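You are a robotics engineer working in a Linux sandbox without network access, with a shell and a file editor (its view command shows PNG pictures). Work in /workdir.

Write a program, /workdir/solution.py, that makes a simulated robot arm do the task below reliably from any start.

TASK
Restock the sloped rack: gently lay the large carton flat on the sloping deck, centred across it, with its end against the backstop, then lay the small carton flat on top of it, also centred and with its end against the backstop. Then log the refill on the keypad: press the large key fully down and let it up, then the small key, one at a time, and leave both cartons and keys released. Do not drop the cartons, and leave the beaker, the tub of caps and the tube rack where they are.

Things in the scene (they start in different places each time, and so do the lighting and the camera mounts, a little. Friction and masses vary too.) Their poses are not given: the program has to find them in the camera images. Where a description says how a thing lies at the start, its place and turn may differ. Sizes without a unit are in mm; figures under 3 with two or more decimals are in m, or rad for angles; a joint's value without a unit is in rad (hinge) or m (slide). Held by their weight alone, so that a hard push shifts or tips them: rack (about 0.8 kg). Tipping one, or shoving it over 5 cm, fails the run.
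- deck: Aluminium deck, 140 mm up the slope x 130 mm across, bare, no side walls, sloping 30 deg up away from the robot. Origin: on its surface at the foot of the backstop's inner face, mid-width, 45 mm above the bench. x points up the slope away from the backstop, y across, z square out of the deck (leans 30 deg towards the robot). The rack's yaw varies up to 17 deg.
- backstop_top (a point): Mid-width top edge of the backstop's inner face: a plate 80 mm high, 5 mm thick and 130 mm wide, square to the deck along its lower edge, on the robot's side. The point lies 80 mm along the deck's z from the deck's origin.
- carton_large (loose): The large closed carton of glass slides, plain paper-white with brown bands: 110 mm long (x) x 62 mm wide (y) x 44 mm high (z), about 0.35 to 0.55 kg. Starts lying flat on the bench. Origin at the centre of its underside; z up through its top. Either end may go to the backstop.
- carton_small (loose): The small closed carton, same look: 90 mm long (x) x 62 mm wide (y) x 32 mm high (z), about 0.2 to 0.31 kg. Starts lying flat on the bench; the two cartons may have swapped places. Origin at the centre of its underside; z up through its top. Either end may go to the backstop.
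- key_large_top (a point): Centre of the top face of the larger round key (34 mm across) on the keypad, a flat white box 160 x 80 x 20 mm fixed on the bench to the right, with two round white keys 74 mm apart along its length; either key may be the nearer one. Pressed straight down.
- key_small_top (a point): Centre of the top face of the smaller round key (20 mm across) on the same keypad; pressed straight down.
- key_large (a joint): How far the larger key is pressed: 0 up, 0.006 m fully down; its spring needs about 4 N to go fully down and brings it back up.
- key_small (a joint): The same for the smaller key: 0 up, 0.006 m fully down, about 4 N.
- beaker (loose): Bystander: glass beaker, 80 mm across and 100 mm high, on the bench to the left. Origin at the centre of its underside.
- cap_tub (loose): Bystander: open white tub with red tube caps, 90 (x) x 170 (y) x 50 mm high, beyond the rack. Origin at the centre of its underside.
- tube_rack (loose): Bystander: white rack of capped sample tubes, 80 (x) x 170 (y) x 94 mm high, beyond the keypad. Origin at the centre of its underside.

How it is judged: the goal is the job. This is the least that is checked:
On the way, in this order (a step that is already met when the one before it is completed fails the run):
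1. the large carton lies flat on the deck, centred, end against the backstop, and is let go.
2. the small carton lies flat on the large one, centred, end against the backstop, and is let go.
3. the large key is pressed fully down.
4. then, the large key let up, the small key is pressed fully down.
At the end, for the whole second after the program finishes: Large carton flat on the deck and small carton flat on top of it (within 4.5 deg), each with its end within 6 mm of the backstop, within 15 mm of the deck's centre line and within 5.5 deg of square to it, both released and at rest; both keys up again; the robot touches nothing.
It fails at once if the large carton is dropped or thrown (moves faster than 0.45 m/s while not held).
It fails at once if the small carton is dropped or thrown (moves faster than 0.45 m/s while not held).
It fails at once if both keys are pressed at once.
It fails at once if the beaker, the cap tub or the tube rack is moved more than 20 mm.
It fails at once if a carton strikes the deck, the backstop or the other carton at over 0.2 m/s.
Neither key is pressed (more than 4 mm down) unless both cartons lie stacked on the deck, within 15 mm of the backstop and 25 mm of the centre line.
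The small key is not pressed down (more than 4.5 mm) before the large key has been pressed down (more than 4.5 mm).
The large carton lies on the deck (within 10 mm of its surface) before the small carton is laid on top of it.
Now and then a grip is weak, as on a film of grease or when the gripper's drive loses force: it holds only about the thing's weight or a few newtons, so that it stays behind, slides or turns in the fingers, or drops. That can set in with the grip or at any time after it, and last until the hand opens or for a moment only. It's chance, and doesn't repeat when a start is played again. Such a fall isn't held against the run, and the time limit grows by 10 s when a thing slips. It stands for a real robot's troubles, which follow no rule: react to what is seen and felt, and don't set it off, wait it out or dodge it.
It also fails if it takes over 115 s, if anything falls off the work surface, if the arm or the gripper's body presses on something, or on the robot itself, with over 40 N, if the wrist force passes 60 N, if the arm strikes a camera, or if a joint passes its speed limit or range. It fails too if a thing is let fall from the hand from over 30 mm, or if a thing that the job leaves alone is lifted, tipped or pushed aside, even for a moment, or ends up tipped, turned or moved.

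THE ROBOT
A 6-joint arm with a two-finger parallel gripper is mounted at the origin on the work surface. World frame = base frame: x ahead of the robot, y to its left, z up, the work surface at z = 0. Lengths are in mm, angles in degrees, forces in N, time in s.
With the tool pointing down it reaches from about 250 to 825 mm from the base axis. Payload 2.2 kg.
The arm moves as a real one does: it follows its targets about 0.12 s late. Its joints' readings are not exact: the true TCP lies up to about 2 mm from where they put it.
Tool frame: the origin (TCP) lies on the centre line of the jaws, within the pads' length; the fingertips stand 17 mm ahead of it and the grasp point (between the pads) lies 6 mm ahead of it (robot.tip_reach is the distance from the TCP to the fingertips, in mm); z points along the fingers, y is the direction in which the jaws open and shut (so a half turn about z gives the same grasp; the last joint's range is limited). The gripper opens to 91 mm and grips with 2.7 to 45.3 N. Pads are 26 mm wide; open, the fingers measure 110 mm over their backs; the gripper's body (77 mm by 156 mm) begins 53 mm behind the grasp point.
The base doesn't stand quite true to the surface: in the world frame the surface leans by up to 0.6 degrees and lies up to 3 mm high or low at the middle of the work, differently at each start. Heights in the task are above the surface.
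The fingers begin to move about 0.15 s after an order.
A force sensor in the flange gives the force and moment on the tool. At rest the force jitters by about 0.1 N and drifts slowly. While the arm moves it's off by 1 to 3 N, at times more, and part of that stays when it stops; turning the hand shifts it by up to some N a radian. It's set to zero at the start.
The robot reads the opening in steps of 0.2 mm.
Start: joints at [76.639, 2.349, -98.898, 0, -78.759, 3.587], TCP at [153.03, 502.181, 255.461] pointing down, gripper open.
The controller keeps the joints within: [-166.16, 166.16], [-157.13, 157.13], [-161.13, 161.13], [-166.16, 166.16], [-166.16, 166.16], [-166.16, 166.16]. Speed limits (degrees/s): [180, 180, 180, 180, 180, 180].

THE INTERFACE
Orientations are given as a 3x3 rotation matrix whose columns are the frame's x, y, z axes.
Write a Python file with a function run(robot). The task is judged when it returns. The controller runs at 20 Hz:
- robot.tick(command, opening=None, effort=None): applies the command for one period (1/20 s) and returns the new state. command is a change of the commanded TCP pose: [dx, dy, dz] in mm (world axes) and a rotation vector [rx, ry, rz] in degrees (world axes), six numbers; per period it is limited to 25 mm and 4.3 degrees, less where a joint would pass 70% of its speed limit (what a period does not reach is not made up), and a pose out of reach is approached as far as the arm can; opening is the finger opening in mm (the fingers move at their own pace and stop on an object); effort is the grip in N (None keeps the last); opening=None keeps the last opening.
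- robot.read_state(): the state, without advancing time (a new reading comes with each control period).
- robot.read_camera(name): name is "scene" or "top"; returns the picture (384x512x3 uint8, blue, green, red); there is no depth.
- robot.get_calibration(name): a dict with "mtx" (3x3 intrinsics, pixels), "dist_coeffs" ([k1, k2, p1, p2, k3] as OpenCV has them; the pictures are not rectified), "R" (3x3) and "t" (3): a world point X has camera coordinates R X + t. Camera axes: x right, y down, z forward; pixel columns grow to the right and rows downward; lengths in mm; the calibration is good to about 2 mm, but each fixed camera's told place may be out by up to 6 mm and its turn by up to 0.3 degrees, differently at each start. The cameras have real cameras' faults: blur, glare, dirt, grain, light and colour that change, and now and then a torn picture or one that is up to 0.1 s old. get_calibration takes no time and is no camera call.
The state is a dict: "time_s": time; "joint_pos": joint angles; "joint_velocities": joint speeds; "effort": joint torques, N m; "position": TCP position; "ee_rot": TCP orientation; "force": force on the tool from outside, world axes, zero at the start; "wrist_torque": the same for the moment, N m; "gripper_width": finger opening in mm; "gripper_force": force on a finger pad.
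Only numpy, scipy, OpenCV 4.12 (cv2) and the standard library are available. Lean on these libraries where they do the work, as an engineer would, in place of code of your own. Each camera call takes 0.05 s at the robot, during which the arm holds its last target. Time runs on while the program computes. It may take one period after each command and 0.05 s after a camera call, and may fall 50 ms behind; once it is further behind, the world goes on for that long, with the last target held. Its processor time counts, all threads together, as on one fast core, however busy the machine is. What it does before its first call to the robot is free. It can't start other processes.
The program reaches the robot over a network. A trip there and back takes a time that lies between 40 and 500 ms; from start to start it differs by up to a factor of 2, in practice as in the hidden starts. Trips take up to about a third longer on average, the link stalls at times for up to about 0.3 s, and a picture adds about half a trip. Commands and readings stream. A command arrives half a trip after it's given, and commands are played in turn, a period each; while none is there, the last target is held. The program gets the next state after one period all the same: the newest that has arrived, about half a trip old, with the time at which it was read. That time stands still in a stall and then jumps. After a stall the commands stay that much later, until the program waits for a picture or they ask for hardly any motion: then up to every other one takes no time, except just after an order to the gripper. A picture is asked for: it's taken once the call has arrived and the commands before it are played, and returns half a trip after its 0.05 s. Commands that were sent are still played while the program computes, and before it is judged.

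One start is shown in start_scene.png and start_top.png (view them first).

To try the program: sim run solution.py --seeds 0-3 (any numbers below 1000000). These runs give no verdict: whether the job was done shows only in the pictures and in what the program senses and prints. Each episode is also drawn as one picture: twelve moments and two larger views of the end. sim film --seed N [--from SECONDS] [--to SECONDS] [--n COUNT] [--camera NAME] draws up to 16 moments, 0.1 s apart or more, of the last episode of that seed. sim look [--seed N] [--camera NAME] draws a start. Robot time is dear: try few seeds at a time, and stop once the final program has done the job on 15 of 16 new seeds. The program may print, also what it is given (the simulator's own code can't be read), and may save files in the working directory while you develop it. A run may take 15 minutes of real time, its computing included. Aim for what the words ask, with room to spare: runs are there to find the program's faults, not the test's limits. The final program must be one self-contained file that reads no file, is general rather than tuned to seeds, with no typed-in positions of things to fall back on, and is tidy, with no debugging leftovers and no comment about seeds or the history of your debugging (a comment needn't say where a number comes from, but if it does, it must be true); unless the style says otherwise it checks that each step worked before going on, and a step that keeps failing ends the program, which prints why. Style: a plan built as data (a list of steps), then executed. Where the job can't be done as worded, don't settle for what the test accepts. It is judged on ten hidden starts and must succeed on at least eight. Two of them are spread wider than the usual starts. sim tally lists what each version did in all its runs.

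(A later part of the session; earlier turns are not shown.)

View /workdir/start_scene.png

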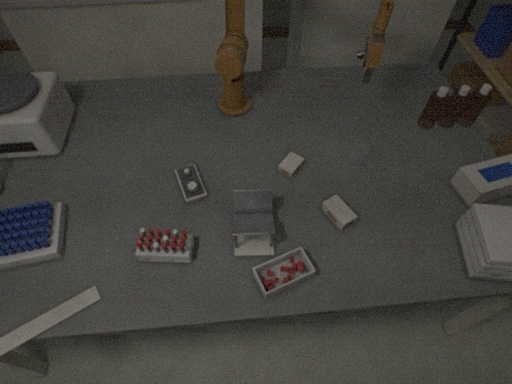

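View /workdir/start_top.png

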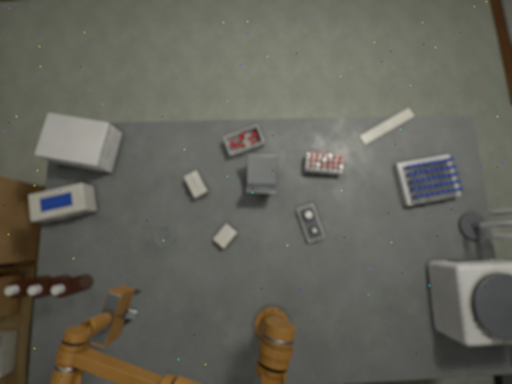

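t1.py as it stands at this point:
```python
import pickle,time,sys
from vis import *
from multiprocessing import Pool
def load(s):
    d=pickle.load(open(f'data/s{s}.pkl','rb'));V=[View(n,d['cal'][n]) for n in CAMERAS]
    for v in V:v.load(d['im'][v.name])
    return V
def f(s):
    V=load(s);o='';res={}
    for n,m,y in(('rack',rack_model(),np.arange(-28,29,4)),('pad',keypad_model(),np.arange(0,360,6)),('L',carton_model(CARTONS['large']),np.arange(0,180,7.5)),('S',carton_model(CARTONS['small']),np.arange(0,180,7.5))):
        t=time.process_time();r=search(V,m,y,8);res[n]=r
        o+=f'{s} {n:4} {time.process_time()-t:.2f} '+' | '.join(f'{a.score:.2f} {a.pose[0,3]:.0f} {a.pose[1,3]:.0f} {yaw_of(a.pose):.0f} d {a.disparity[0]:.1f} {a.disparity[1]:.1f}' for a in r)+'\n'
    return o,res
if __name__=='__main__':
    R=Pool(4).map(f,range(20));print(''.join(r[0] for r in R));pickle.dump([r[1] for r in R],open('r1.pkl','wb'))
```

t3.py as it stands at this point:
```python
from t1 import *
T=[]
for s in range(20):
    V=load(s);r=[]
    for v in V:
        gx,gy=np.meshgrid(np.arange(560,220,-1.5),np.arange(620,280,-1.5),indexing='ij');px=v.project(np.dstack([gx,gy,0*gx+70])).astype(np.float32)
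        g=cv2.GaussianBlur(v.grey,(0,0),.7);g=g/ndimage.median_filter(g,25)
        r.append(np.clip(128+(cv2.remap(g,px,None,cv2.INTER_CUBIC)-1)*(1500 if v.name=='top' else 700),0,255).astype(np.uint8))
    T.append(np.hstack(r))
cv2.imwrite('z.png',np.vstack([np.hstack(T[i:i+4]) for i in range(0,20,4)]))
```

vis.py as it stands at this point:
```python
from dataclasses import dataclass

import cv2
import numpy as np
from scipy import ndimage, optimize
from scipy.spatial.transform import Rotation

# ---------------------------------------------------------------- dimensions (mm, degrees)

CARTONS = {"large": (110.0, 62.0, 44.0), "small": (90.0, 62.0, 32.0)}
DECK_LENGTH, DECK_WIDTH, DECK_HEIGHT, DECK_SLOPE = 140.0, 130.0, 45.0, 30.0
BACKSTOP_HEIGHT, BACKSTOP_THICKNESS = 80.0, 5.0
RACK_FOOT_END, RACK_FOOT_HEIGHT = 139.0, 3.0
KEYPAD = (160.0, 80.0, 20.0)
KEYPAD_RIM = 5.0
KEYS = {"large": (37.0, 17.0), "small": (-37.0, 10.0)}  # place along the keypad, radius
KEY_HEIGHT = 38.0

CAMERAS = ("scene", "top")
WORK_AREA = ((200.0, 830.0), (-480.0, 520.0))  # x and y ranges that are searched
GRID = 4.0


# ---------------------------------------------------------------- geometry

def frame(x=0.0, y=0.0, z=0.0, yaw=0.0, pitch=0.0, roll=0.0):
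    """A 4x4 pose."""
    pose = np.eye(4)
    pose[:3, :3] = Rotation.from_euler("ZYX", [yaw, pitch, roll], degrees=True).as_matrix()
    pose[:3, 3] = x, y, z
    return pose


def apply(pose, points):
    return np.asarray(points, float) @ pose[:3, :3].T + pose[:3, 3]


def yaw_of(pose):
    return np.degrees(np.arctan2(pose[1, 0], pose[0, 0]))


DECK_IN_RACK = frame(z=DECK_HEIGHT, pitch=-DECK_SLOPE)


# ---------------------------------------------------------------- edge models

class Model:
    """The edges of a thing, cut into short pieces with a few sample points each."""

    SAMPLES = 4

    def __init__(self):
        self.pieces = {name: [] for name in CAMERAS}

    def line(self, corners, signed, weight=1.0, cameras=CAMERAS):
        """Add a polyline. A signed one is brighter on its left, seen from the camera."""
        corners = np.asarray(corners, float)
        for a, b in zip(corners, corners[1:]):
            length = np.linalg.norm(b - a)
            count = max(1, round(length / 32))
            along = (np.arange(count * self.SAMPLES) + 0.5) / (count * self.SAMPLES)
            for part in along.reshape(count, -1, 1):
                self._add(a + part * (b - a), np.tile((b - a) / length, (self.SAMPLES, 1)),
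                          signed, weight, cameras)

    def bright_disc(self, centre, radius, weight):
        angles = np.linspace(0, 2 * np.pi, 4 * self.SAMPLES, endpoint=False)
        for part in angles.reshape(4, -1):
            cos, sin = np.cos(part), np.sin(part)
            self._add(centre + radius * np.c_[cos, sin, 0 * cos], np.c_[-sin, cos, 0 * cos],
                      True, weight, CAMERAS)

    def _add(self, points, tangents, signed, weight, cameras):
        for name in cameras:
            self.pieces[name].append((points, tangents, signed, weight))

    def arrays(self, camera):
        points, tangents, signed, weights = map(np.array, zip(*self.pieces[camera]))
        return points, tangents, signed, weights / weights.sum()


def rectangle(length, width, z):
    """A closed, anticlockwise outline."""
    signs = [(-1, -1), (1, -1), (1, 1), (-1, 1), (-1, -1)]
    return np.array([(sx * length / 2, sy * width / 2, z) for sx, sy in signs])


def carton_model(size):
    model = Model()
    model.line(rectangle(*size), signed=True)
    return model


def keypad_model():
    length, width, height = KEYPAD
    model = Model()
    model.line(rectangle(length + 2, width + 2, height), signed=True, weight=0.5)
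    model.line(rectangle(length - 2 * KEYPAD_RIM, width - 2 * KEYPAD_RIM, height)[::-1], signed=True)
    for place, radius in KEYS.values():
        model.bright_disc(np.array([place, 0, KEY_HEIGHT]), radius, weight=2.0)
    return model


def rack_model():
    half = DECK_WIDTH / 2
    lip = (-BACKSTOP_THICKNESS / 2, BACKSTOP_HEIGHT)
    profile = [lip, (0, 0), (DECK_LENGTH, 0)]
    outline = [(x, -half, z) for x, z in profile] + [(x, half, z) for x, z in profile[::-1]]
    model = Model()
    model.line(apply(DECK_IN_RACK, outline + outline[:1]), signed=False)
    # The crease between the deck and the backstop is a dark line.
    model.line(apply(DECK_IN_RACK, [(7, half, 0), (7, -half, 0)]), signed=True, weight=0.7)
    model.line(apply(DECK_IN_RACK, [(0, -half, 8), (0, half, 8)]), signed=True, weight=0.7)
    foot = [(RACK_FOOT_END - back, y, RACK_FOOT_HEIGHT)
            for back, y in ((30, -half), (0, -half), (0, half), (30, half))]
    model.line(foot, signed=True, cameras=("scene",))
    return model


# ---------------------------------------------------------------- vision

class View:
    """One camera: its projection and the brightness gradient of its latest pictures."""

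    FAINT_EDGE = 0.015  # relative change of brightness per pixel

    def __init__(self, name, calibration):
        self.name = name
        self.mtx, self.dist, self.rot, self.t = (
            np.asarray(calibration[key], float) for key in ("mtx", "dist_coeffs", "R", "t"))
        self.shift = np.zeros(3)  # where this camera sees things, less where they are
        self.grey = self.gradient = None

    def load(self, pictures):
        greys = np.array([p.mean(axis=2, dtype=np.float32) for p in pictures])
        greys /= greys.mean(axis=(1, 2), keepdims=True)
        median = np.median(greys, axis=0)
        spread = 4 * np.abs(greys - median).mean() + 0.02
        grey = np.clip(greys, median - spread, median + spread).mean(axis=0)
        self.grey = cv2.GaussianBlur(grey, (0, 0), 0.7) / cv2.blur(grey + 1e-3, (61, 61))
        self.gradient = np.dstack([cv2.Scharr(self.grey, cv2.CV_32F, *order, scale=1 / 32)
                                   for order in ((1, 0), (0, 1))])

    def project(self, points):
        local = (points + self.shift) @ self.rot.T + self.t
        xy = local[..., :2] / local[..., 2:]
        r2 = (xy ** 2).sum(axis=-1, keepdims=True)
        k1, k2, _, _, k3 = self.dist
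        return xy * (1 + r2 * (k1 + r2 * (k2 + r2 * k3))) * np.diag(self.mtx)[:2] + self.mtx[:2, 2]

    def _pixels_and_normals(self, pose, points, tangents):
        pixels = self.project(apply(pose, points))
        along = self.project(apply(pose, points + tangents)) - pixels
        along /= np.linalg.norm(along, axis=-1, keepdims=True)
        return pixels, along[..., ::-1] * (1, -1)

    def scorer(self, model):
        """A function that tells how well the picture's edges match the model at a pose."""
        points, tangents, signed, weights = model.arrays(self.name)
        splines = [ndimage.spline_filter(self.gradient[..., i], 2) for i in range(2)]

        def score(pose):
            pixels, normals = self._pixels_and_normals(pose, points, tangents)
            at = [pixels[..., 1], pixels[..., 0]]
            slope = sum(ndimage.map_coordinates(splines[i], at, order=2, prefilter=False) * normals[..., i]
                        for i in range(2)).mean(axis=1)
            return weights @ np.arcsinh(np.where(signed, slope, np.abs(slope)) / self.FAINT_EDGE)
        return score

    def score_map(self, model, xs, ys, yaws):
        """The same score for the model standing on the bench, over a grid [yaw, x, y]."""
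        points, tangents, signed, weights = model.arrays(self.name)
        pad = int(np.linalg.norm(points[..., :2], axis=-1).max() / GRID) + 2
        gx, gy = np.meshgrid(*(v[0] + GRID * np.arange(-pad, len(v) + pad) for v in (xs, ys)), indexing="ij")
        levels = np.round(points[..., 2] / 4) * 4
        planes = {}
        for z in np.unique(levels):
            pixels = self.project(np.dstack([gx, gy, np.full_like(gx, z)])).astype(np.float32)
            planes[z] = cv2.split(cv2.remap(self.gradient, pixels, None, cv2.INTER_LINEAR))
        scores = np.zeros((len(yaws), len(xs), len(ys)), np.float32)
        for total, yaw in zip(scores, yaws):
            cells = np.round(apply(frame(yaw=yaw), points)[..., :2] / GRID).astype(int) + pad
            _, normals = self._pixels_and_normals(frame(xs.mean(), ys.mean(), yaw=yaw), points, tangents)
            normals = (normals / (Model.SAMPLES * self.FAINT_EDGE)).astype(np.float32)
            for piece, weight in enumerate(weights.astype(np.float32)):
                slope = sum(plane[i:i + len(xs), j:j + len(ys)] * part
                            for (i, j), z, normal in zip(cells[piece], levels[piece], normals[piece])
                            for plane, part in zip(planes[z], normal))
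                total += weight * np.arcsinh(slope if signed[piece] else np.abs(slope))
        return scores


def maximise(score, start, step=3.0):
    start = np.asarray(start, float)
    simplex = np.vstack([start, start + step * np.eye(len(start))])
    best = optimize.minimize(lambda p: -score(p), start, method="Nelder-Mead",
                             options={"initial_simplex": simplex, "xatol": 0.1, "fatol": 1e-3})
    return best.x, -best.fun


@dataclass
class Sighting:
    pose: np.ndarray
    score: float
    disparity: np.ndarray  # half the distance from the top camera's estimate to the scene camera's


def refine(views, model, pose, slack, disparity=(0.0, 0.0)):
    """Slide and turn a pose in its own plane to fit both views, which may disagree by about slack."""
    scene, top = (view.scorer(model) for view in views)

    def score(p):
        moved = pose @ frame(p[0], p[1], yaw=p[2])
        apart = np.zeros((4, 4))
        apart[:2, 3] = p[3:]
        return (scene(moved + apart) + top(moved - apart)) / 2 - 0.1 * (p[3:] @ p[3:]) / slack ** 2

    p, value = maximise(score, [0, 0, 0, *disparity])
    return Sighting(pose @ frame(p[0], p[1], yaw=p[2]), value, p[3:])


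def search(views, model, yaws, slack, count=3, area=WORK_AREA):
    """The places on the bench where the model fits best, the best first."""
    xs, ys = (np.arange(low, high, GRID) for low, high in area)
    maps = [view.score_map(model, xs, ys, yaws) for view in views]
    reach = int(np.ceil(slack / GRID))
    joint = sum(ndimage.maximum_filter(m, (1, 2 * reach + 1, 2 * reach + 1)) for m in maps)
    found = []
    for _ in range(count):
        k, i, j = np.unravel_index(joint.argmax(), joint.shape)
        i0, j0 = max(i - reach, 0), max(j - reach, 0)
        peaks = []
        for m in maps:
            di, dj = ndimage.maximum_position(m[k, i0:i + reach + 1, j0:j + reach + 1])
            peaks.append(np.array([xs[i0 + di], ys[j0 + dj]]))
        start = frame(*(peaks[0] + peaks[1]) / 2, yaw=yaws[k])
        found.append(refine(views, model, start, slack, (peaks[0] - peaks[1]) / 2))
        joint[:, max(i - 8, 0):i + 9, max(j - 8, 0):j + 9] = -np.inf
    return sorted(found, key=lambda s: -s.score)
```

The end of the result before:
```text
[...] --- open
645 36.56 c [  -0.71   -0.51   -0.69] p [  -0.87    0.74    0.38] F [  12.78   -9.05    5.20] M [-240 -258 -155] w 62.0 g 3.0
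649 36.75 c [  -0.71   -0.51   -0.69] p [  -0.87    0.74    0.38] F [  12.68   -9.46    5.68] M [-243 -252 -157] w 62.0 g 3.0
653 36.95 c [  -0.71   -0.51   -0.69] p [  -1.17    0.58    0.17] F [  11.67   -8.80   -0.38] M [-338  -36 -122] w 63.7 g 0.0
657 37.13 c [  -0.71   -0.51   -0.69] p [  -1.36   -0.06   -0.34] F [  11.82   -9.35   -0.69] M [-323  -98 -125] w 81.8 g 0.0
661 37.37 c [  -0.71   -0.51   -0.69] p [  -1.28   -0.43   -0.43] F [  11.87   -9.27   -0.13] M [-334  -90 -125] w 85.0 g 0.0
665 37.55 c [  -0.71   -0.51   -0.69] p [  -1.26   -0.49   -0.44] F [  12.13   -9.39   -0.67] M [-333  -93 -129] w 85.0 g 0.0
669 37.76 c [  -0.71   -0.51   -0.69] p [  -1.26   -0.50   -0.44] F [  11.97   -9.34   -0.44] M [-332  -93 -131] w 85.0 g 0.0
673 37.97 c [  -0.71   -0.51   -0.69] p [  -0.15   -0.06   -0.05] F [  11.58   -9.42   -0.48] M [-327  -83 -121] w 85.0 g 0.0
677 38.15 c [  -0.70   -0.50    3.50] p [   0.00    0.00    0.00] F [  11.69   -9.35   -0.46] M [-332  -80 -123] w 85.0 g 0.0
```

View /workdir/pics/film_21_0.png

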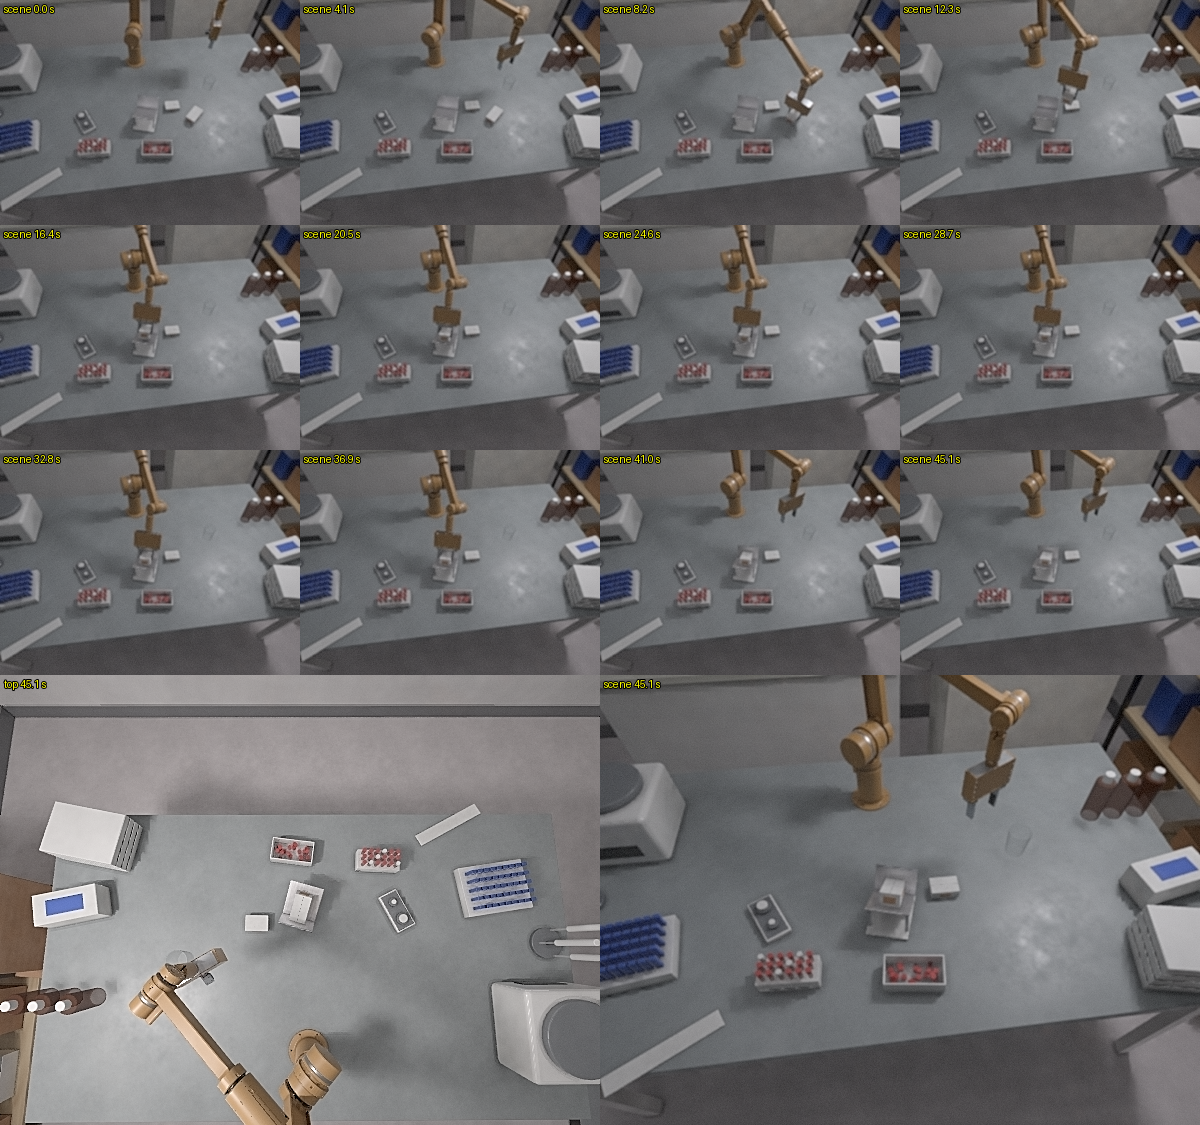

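```bash
cd /workdir; cat > t4.py <<'E'
from t1 import *
R=pickle.load(open('r1.pkl','rb'))
px=[(315,143),(730,100),(1250,106),(1657,111),(313,347),(776,372),(1228,354),(1714,391),(320,615),(745,551),(1226,566),(1698,607),(293,817),(753,824),(1180,805),(1640,777),(328,1060),(745,1037),(1180,1040),(1632,1035)]
truth=np.array([(560-1.5*(v%227),620-1.5*(u%227)+6) for u,v in px])
def beaker(V,cart):
    xs,ys=np.arange(160,660,GRID),np.arange(260,720,GRID)
    grid=np.dstack([*np.meshgrid(xs,ys,indexing='ij'),np.full((len(xs),len(ys)),50.)])
    tot=0;maps=[]
    for v in V:
        g=cv2.remap(cv2.medianBlur(v.grey,3),v.project(grid).astype(np.float32),None,cv2.INTER_LINEAR)
        g=g/ndimage.median_filter(g,21)-1
        for c in cart:
            l=np.abs(apply(np.linalg.inv(c[0]),grid));g[(l[...,0]<c[1]/2+14)&(l[...,1]<45)]=0
        g=np.tanh(g/.08).astype(np.float32)
        eye=-v.rot.T@v.t;mid=grid.mean((0,1));lean=(mid-eye)[:2]/(eye[2]-50)
        u=np.dstack(np.mgrid[-26:27,-26:27])*GRID
        r=np.array([np.linalg.norm(u-lean*h,axis=2) for h in np.linspace(-50,50,21)])
        win=r.min(0)<58
        B=[r[0]<40,r[-1]<40,r.min(0)<40,(r[0]<38)&(r[-1]<38),(np.abs(r-38)<3).mean(0)]
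        B=[cv2.GaussianBlur(b.astype(float),(0,0),1.3) for b in B]
        bg=[np.ones(win.shape),u[...,0],u[...,1],u[...,0]**2,u[...,1]**2,u[...,0]*u[...,1]]
        B=[b for b in B if b.any()]
        Q=np.linalg.qr(np.array([b[win] for b in bg+B]).T)[0]
        E=[]
        for q in Q.T:
            k=np.zeros(win.shape,np.float32);k[win]=q;E.append(cv2.filter2D(g,-1,k)**2)
        t=cv2.filter2D(g*g,-1,win.astype(np.float32))-sum(E[:6])
        maps.append(sum(E[6:])/t)
    j=sum(ndimage.maximum_filter(m,3) for m in maps);j=cv2.GaussianBlur(j,(0,0),1)
    a,b=ndimage.maximum_position(j);s=j[a,b];j[max(a-8,0):a+9,max(b-8,0):b+9]=0
    return np.array([xs[a],ys[b]]),s,j.max(),[m[a,b] for m in maps]
for s,r in enumerate(R):
    V=load(s);d=(r['L'][0].disparity+r['S'][0].disparity)/2
    V[0].shift[:2]=d;V[1].shift[:2]=-d;t=time.process_time()
    p,a,b,m=beaker(V,[(r['L'][0].pose,110),(r['S'][0].pose,90)])
    print(s,p,(p-truth[s]).round(),'%.2f %.2f'%(a,b),np.round(m,2),round(time.process_time()-t,2))
# hand outline
T=[]
for s in(0,3):
  d=pickle.load(open(f'data/s{s}.pkl','rb'));V=load(s);H=frame(152.9,501.8,254.6-17,73.05)
  for v in V:
    c=v.project(apply(H,[0,0,100])).astype(int);a=np.mean(d['im'][v.name],0)[c[1]-45:c[1]+45,c[0]-45:c[0]+45];a=cv2.resize(np.clip(a*110/np.median(a),0,255).astype(np.uint8),None,fx=7,fy=7,interpolation=2)
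    for lo,hi in(((-38.5,-78,64),(38.5,78,160)),((-80,-22,85),(-38.5,22,125)),((-13,-55,0),(13,55,64))):
        P=np.array([[(lo,hi)[(k>>i)&1][i] for i in range(3)] for k in range(8)]);q=((v.project(apply(H,P))-c+45.5)*7).astype(int)
        for k in range(8):
            for i in range(3):cv2.line(a,q[k],q[k^(1<<i)],(0,255,0),1)
    T.append(a)
cv2.imwrite('z.png',np.vstack([np.hstack(T[:2]),np.hstack(T[2:])]))
E
export OMP_NUM_THREADS=1 OPENBLAS_NUM_THREADS=1; python3 t4.py
```

View /workdir/z.png

```text
0 [336. 488.] [-10.  -6.] 1.25 0.79 [0.51 0.71] 0.12
1 [316. 384.] [ -94. -168.] 0.85 0.78 [0.39 0.45] 0.12
2 [396. 448.] [-5. -6.] 0.89 0.74 [0.18 0.72] 0.12
3 [392. 520.] [-2. -4.] 1.07 0.85 [0.28 0.73] 0.12
4 [384. 716.] [  4. 219.] 0.83 0.78 [0.04 0.75] 0.12
5 [516. 360.] [ 174. -124.] 0.93 0.90 [0.41 0.49] 0.12
6 [368. 480.] [-2. -6.] 0.81 0.78 [0.33 0.43] 0.12
7 [656. 716.] [342. 278.] 0.80 0.68 [0.09 0.73] 0.12
8 [160. 260.] [-158. -226.] 1.07 0.81 [0.31 0.77] 0.12
9 [408. 528.] [-6. -2.] 1.32 0.85 [0.6  0.73] 0.12
10 [388. 488.] [-4. -2.] 0.89 0.80 [0.32 0.49] 0.12
11 [656. 532.] [326.  70.] 0.88 0.87 [0.04 0.85] 0.12
12 [364. 496.] [  8. -31.] 0.95 0.85 [0.26 0.66] 0.12
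13 [340. 512.] [-6. -6.] 1.13 0.83 [0.47 0.65] 0.12
14 [264. 556.] [-110.   -2.] 0.78 0.75 [0.14 0.61] 0.12
15 [656. 716.] [240. 166.] 0.72 0.72 [0.08 0.66] 0.12
16 [336. 448.] [  4. -26.] 0.79 0.76 [0.19 0.59] 0.12
17 [372. 520.] [  6. -10.] 1.07 1.04 [0.48 0.56] 0.11
18 [368. 580.] [ 6. 22.] 0.75 0.71 [0.17 0.55] 0.12
19 [368. 588.] [-2. 26.] 0.99 0.82 [0.24 0.76] 0.12
numpy/_core/fromnumeric.py:3860: RuntimeWarning: Mean of empty slice.
  return _methods._mean(a, axis=axis, dtype=dtype,
numpy/_core/_methods.py:144: RuntimeWarning: invalid value encountered in scalar divide
  ret = ret.dtype.type(ret / rcount)
Traceback (most recent call last):
  File "/workdir/t4.py", line 42, in <module>
    c=v.project(apply(H,[0,0,100])).astype(int);a=np.mean(d['im'][v.name],0)[c[1]-45:c[1]+45,c[0]-45:c[0]+45];a=cv2.resize(np.clip(a*110/np.median(a),0,255).astype(np.uint8),None,fx=7,fy=7,interpolation=2)
                                                                                                                ~~~~~~~~~~^^^^^^^^^^^^^^^^^^^^^^^^^^^^^^^^^^^^^^^^^^^^^^^^^^^^^^^^^^^^^^^^^^^^^^^^^^^^^^^^^^^
cv2.error: OpenCV(4.12.0) /io/opencv/modules/imgproc/src/resize.cpp:4208: error: (-215:Assertion failed) !ssize.empty() in function 'resize'
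```

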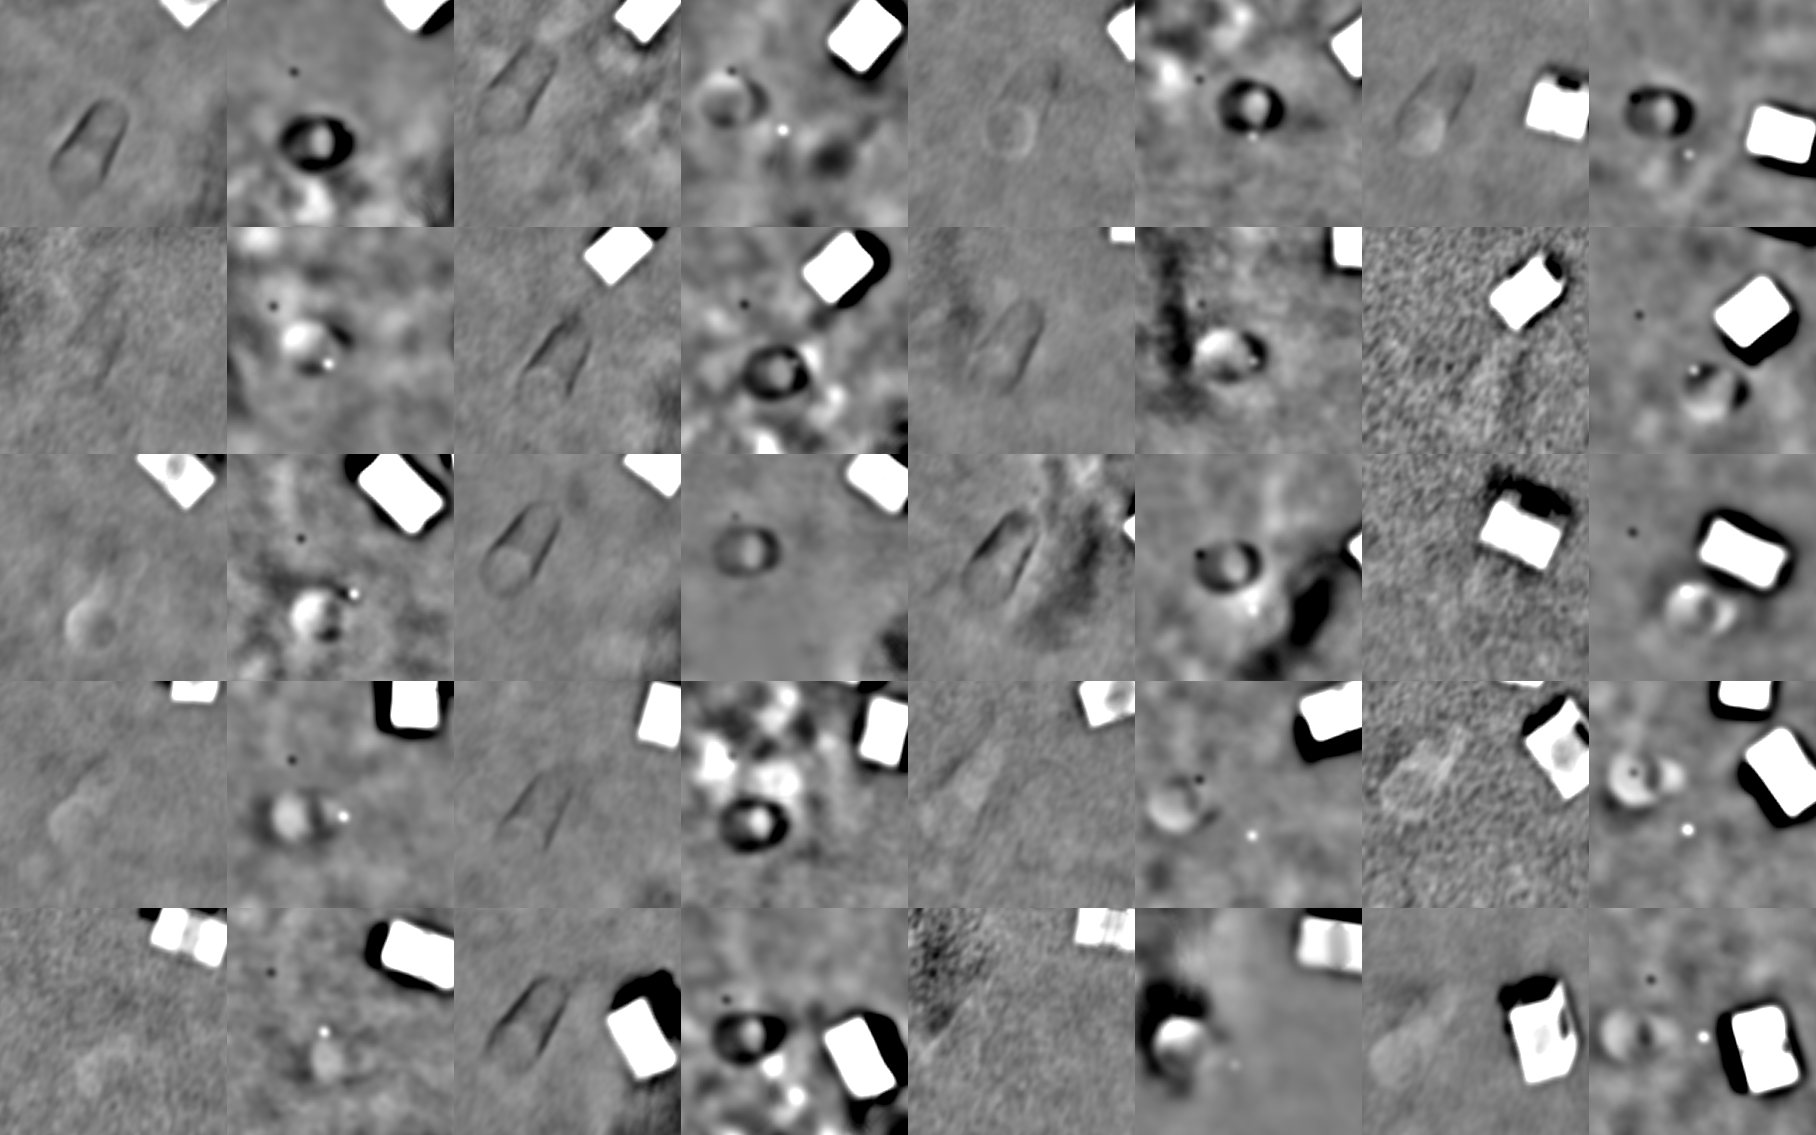

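```bash
cd /workdir; cat > t3.py <<'E'
from t1 import *
T=[]
for s in range(20):
    V=load(s);r=[];d=pickle.load(open(f'data/s{s}.pkl','rb'))
    for v in V:
        gx,gy=np.meshgrid(np.arange(560,220,-1.5),np.arange(620,280,-1.5),indexing='ij');px=v.project(np.dstack([gx,gy,0*gx+70])).astype(np.float32)
        a=np.log(cv2.GaussianBlur(np.mean(d['im'][v.name],0).astype(np.float32),(0,0),1.5)+1);g=a@np.float32([.5,.5,-1]);g=g-ndimage.median_filter(g,41)
        r.append(np.clip(128+(cv2.remap(g,px,None,cv2.INTER_CUBIC))*2500,0,255).astype(np.uint8))
    T.append(np.hstack(r))
cv2.imwrite('z1.png',np.vstack([np.hstack(T[i:i+4]) for i in range(0,20,4)]))
E
python3 t3.py; sed -i 's/c=v.project(apply(H,\[0,0,100\])).astype(int)/c=np.clip(v.project(apply(H,[0,0,100])).astype(int),45,[460,339])/; s/^for s,r in enumerate(R):/for s,r in []:/' t4.py; python3 t4.py
```

View /workdir/z1.png

View /workdir/z.png

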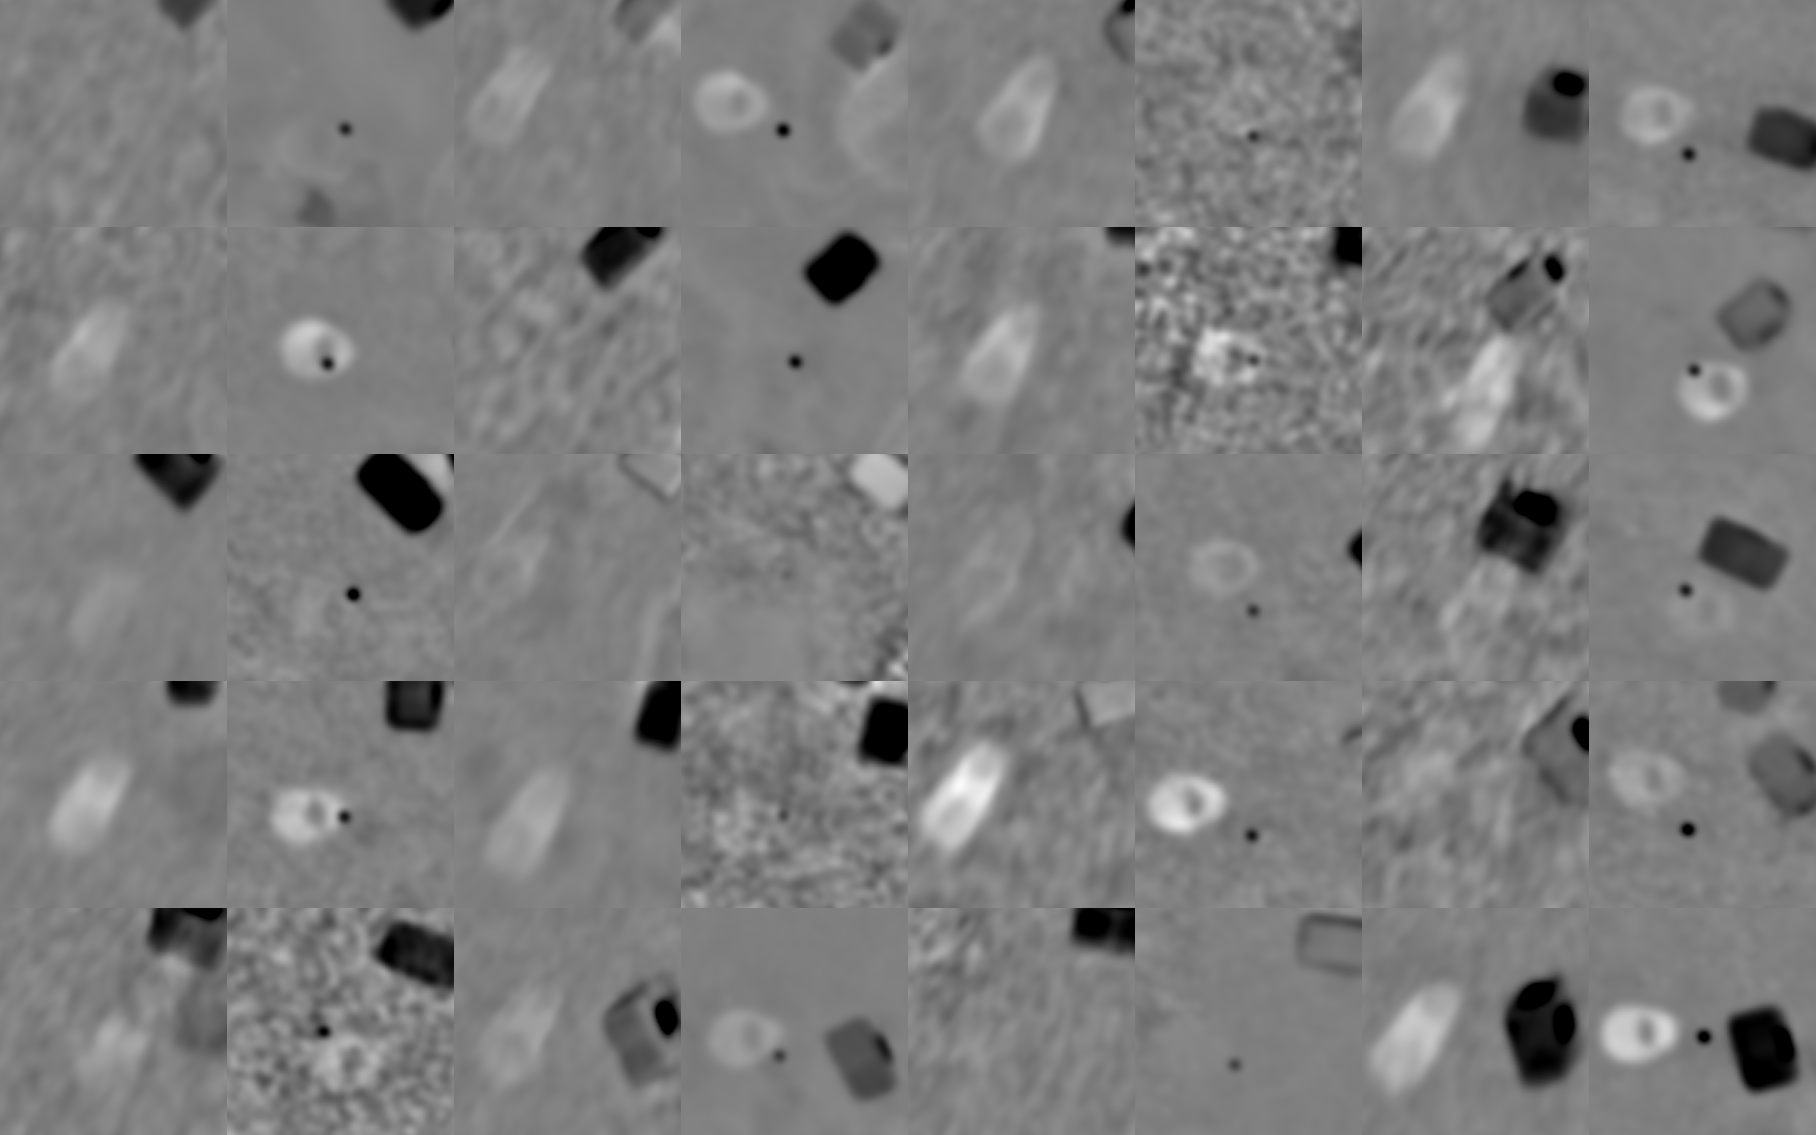

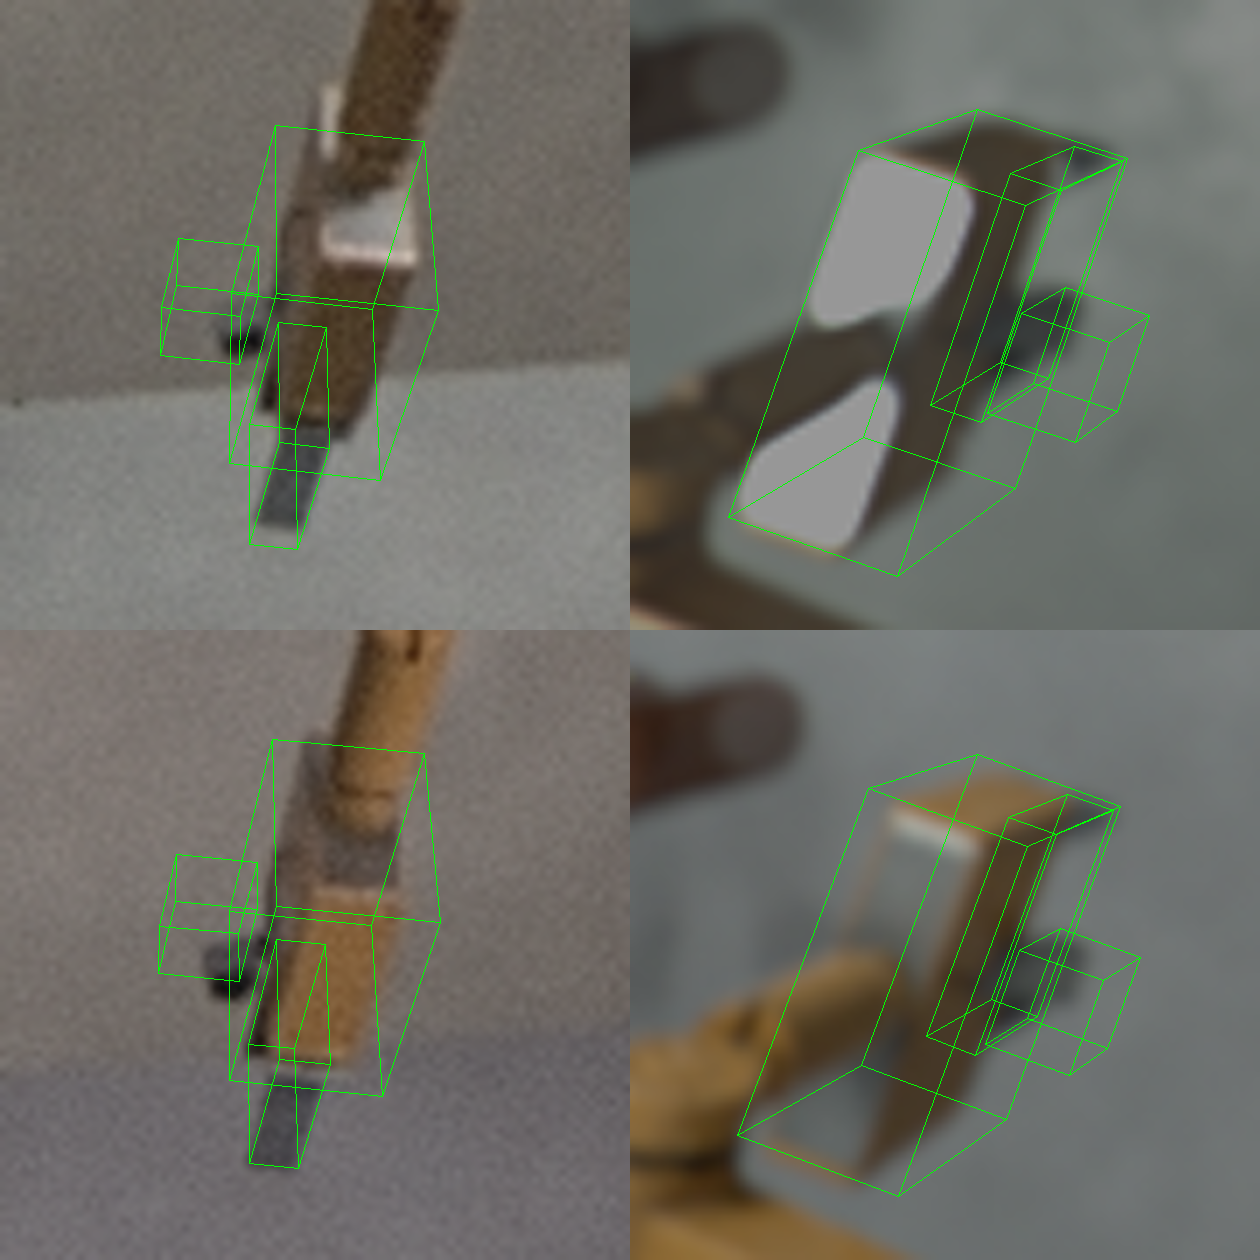

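```bash
cd /workdir; python3 - <<'E'
s=open('vis.py').read()
s=s.replace("self.grey = self.gradient = None","self.grey = self.gradient = self.blueness = None")
s=s.replace("""                                   for order in ((1, 0), (0, 1))])
""","""                                   for order in ((1, 0), (0, 1))])
        colour = cv2.medianBlur(np.mean(pictures, axis=0, dtype=np.float32), 3)
        self.blueness = np.log(colour + 1) @ np.float32([0.5, 0.5, -1])
""")
s=s.replace("""    def _pixels_and_normals(""","""    def rectify(self, image, xs, ys, z):
        \"\"\"One of this view's images, resampled on a level plane as [x, y].\"\"\"
        pixels = self.project(level_grid(xs, ys, z)).astype(np.float32)
        return cv2.remap(image, pixels, None, cv2.INTER_LINEAR, borderMode=cv2.BORDER_REPLICATE)

    def _pixels_and_normals(""")
a=s.index("        gx, gy = np.meshgrid");b=s.index("        scores = np.zeros")
s=s[:a]+"""        padded = [v[0] + GRID * np.arange(-pad, len(v) + pad) for v in (xs, ys)]
        levels = np.round(points[..., 2] / GRID) * GRID
        planes = {z: cv2.split(self.rectify(self.gradient, *padded, z)) for z in np.unique(levels)}
"""+s[b:]
s=s.replace("DECK_IN_RACK = ",'''def level_grid(xs, ys, z):
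    return np.dstack([*np.meshgrid(xs, ys, indexing="ij"), np.full((len(xs), len(ys)), z)])


def box_points(size, spacing=6.0):
    """Points on the surface of a box whose origin is the centre of its underside."""
    axes = [np.linspace(-0.5, 0.5, int(np.ceil(side / spacing)) + 1) for side in size]
    unit = np.stack(np.meshgrid(*axes), axis=-1).reshape(-1, 3)
    return (unit[np.abs(unit).max(axis=1) == 0.5] + (0, 0, 0.5)) * size


DECK_IN_RACK = ''')
s=s.replace("KEY_HEIGHT = 38.0\n","KEY_HEIGHT = 38.0\nBEAKER_RADIUS, BEAKER_HEIGHT = 40.0, 100.0\nCAP_TUB = (90.0, 170.0, 50.0)\nTUBE_RACK = (80.0, 170.0, 94.0)\n")
s=s.replace("GRID = 4.0","BEAKER_AREA = ((200.0, 600.0), (320.0, 660.0))\nGRID = 4.0")
s+='''

def local_correlation(image, valid, template, window):
    """Normalised correlation of the fine detail of an image and a template, over the valid pixels."""
    def detail(values, mask):
        def blur(sigma):
            return cv2.GaussianBlur(values * mask, (0, 0), sigma) / (cv2.GaussianBlur(mask, (0, 0), sigma) + 1e-4)
        return (blur(0.8) - blur(SG)) * mask

    image = detail(image, valid)
    template = detail(template, np.ones_like(template)) * window
    energy = cv2.filter2D(image ** 2, -1, window) + window.sum() * 0.001 ** 2
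    return cv2.filter2D(image, -1, template) / np.sqrt(energy * (template ** 2).sum())
SG=3.0

def find_beaker(views, clutter):
    """The glass shows faintly, by its tint and its dark outline. clutter: point sets to leave out."""
    pad, middle = 30, BEAKER_HEIGHT / 2
    xs, ys = (np.arange(low - pad * GRID, high + pad * GRID, GRID) for low, high in BEAKER_AREA)
    offsets = np.dstack(np.mgrid[-pad:pad + 1, -pad:pad + 1]) * GRID
    evidence = 0
    for view in views:
        free = np.ones_like(view.grey)
        for points in clutter:
            cv2.fillConvexPoly(free, cv2.convexHull(view.project(points).round().astype(np.int32)), 0)
        valid = view.rectify(cv2.erode(free, np.ones((7, 7))), xs, ys, middle)
        eye = -view.rot.T @ view.t
        lean = ((xs.mean(), ys.mean()) - eye[:2]) / (eye[2] - middle)
        radii = np.array([np.linalg.norm(offsets - lean * h, axis=2) for h in np.linspace(-middle, middle, 41)])
        inside = radii < BEAKER_RADIUS
        layers = 2.0 * inside.any(axis=0) - inside[-1] * LT - inside[0] * LB
        wall = np.sqrt((np.abs(radii - BEAKER_RADIUS + 2) < 2.5).mean(axis=0))
        window = np.float32(radii.min(axis=0) < BEAKER_RADIUS + 14)
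        grey = cv2.medianBlur(view.grey, 3)
        tint, dark, pale = (
            local_correlation(view.rectify(image, xs, ys, middle), valid,
                              cv2.GaussianBlur(np.float32(template), (0, 0), 1.2), window)
            for image, template in ((view.blueness, layers), (-grey, wall), (grey, inside[-1])))
        evidence += np.maximum(tint, 0) ** 2 + np.maximum(np.maximum(dark, pale), 0) ** 2
    i, j = ndimage.maximum_position(evidence[pad:-pad, pad:-pad])
    global EV;EV=evidence[pad:-pad, pad:-pad]
    return frame(xs[pad + i], ys[pad + j])
'''
open('vis.py','w').write(s)
E
cat > t5.py <<'E'
from t1 import *
import vis
R=pickle.load(open('r1.pkl','rb'))
px=[(315,143),(730,100),(1250,106),(1657,111),(313,347),(776,372),(1228,354),(1714,391),(320,615),(745,551),(1226,566),(1698,607),(305,817),(753,824),(1185,805),(1645,777),(328,1060),(745,1037),(1180,1040),(1637,1035)]
truth=np.array([(560-1.5*(v%227),620-1.5*(u%227)+6) for u,v in px])
VV=[]
for s,r in enumerate(R):
    V=load(s);d=(r['L'][0].disparity+r['S'][0].disparity)/2
    V[0].shift[:2]=d;V[1].shift[:2]=-d;VV.append(V);truth[s]+=d
for vis.SG,vis.LT,vis.LB in((3,.5,.5),(2,.5,.5),(5,.5,.5),(3,.3,.8),(3,0,0)):
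  o=[]
  for s,(V,r) in enumerate(zip(VV,R)):
    p=find_beaker(V,[apply(r[k][0].pose,box_points(CARTONS[n])) for k,n in(('L','large'),('S','small'))])
    j=vis.EV;a,b=ndimage.maximum_position(j);m=j[a,b];j[max(a-8,0):a+9,max(b-8,0):b+9]=0
    o.append([np.linalg.norm(p[:2,3]-truth[s]),m*100,j.max()*100])
  print(vis.SG,vis.LT,vis.LB);np.set_printoptions(linewidth=200);print(np.array(o).T.astype(int))
E
python3 t5.py
```

```text
3 0.5 0.5
[[  3   7   3   7  14   6  11   1 286   3   3  70   6   5   2   1  30   4  15   2]
 [ 94  96  81 124  72  68  80  31  28  93  95  28  61 123 103  55  39  97  38  84]
 [ 34  30  25  33  29  25  29  25  27  26  36  26  31  40  33  29  26  38  30  25]]
2 0.5 0.5
[[  7   7   3   7  11   6  11 112 142   3   3  70  11   5   2   1  30   7  15   2]
 [ 76  61  59  89  44  52  49  19  19  69  68  23  34  89  74  35  21  73  32  60]
 [ 29  26  20  19  23  21  20  18  17  22  31  22  24  29  20  21  17  35  22  18]]
5 0.5 0.5
[[  3   7   3   7  14   6  11   6 288   3   3 177   6   3   2   1  30   4  15   2]
 [114 130 100 154 105  83 109  55  37 119 115  36 102 162 136  85  69 128  48 120]
 [ 44  49  41  51  45  36  53  29  36  36  41  35  41  51  45  39  41  54  42  37]]
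3 0.3 0.8
[[  3   7   3   7  14   6  10   6 284   3   3  70  11   5   2   1  30   4  15   2]
 [ 94  94  82 122  71  68  80  31  29  93  97  30  58 122  98  50  39  97  38  79]
 [ 33  30  26  33  29  27  28  25  27  27  35  28  32  37  32  29  26  38  30  25]]
3 0 0
[[  7   7   3   7  14   6  11   4 286   3   3  70   6   5   2   1  26   4  15   2]
 [ 94  88  76 111  62  68  69  27  28  92  88  30  59 119  95  56  32  93  38  79]
 [ 36  30  25  33  29  26  28  26  27  26  36  26  32  41  32  29  28  39  30  25]]
```

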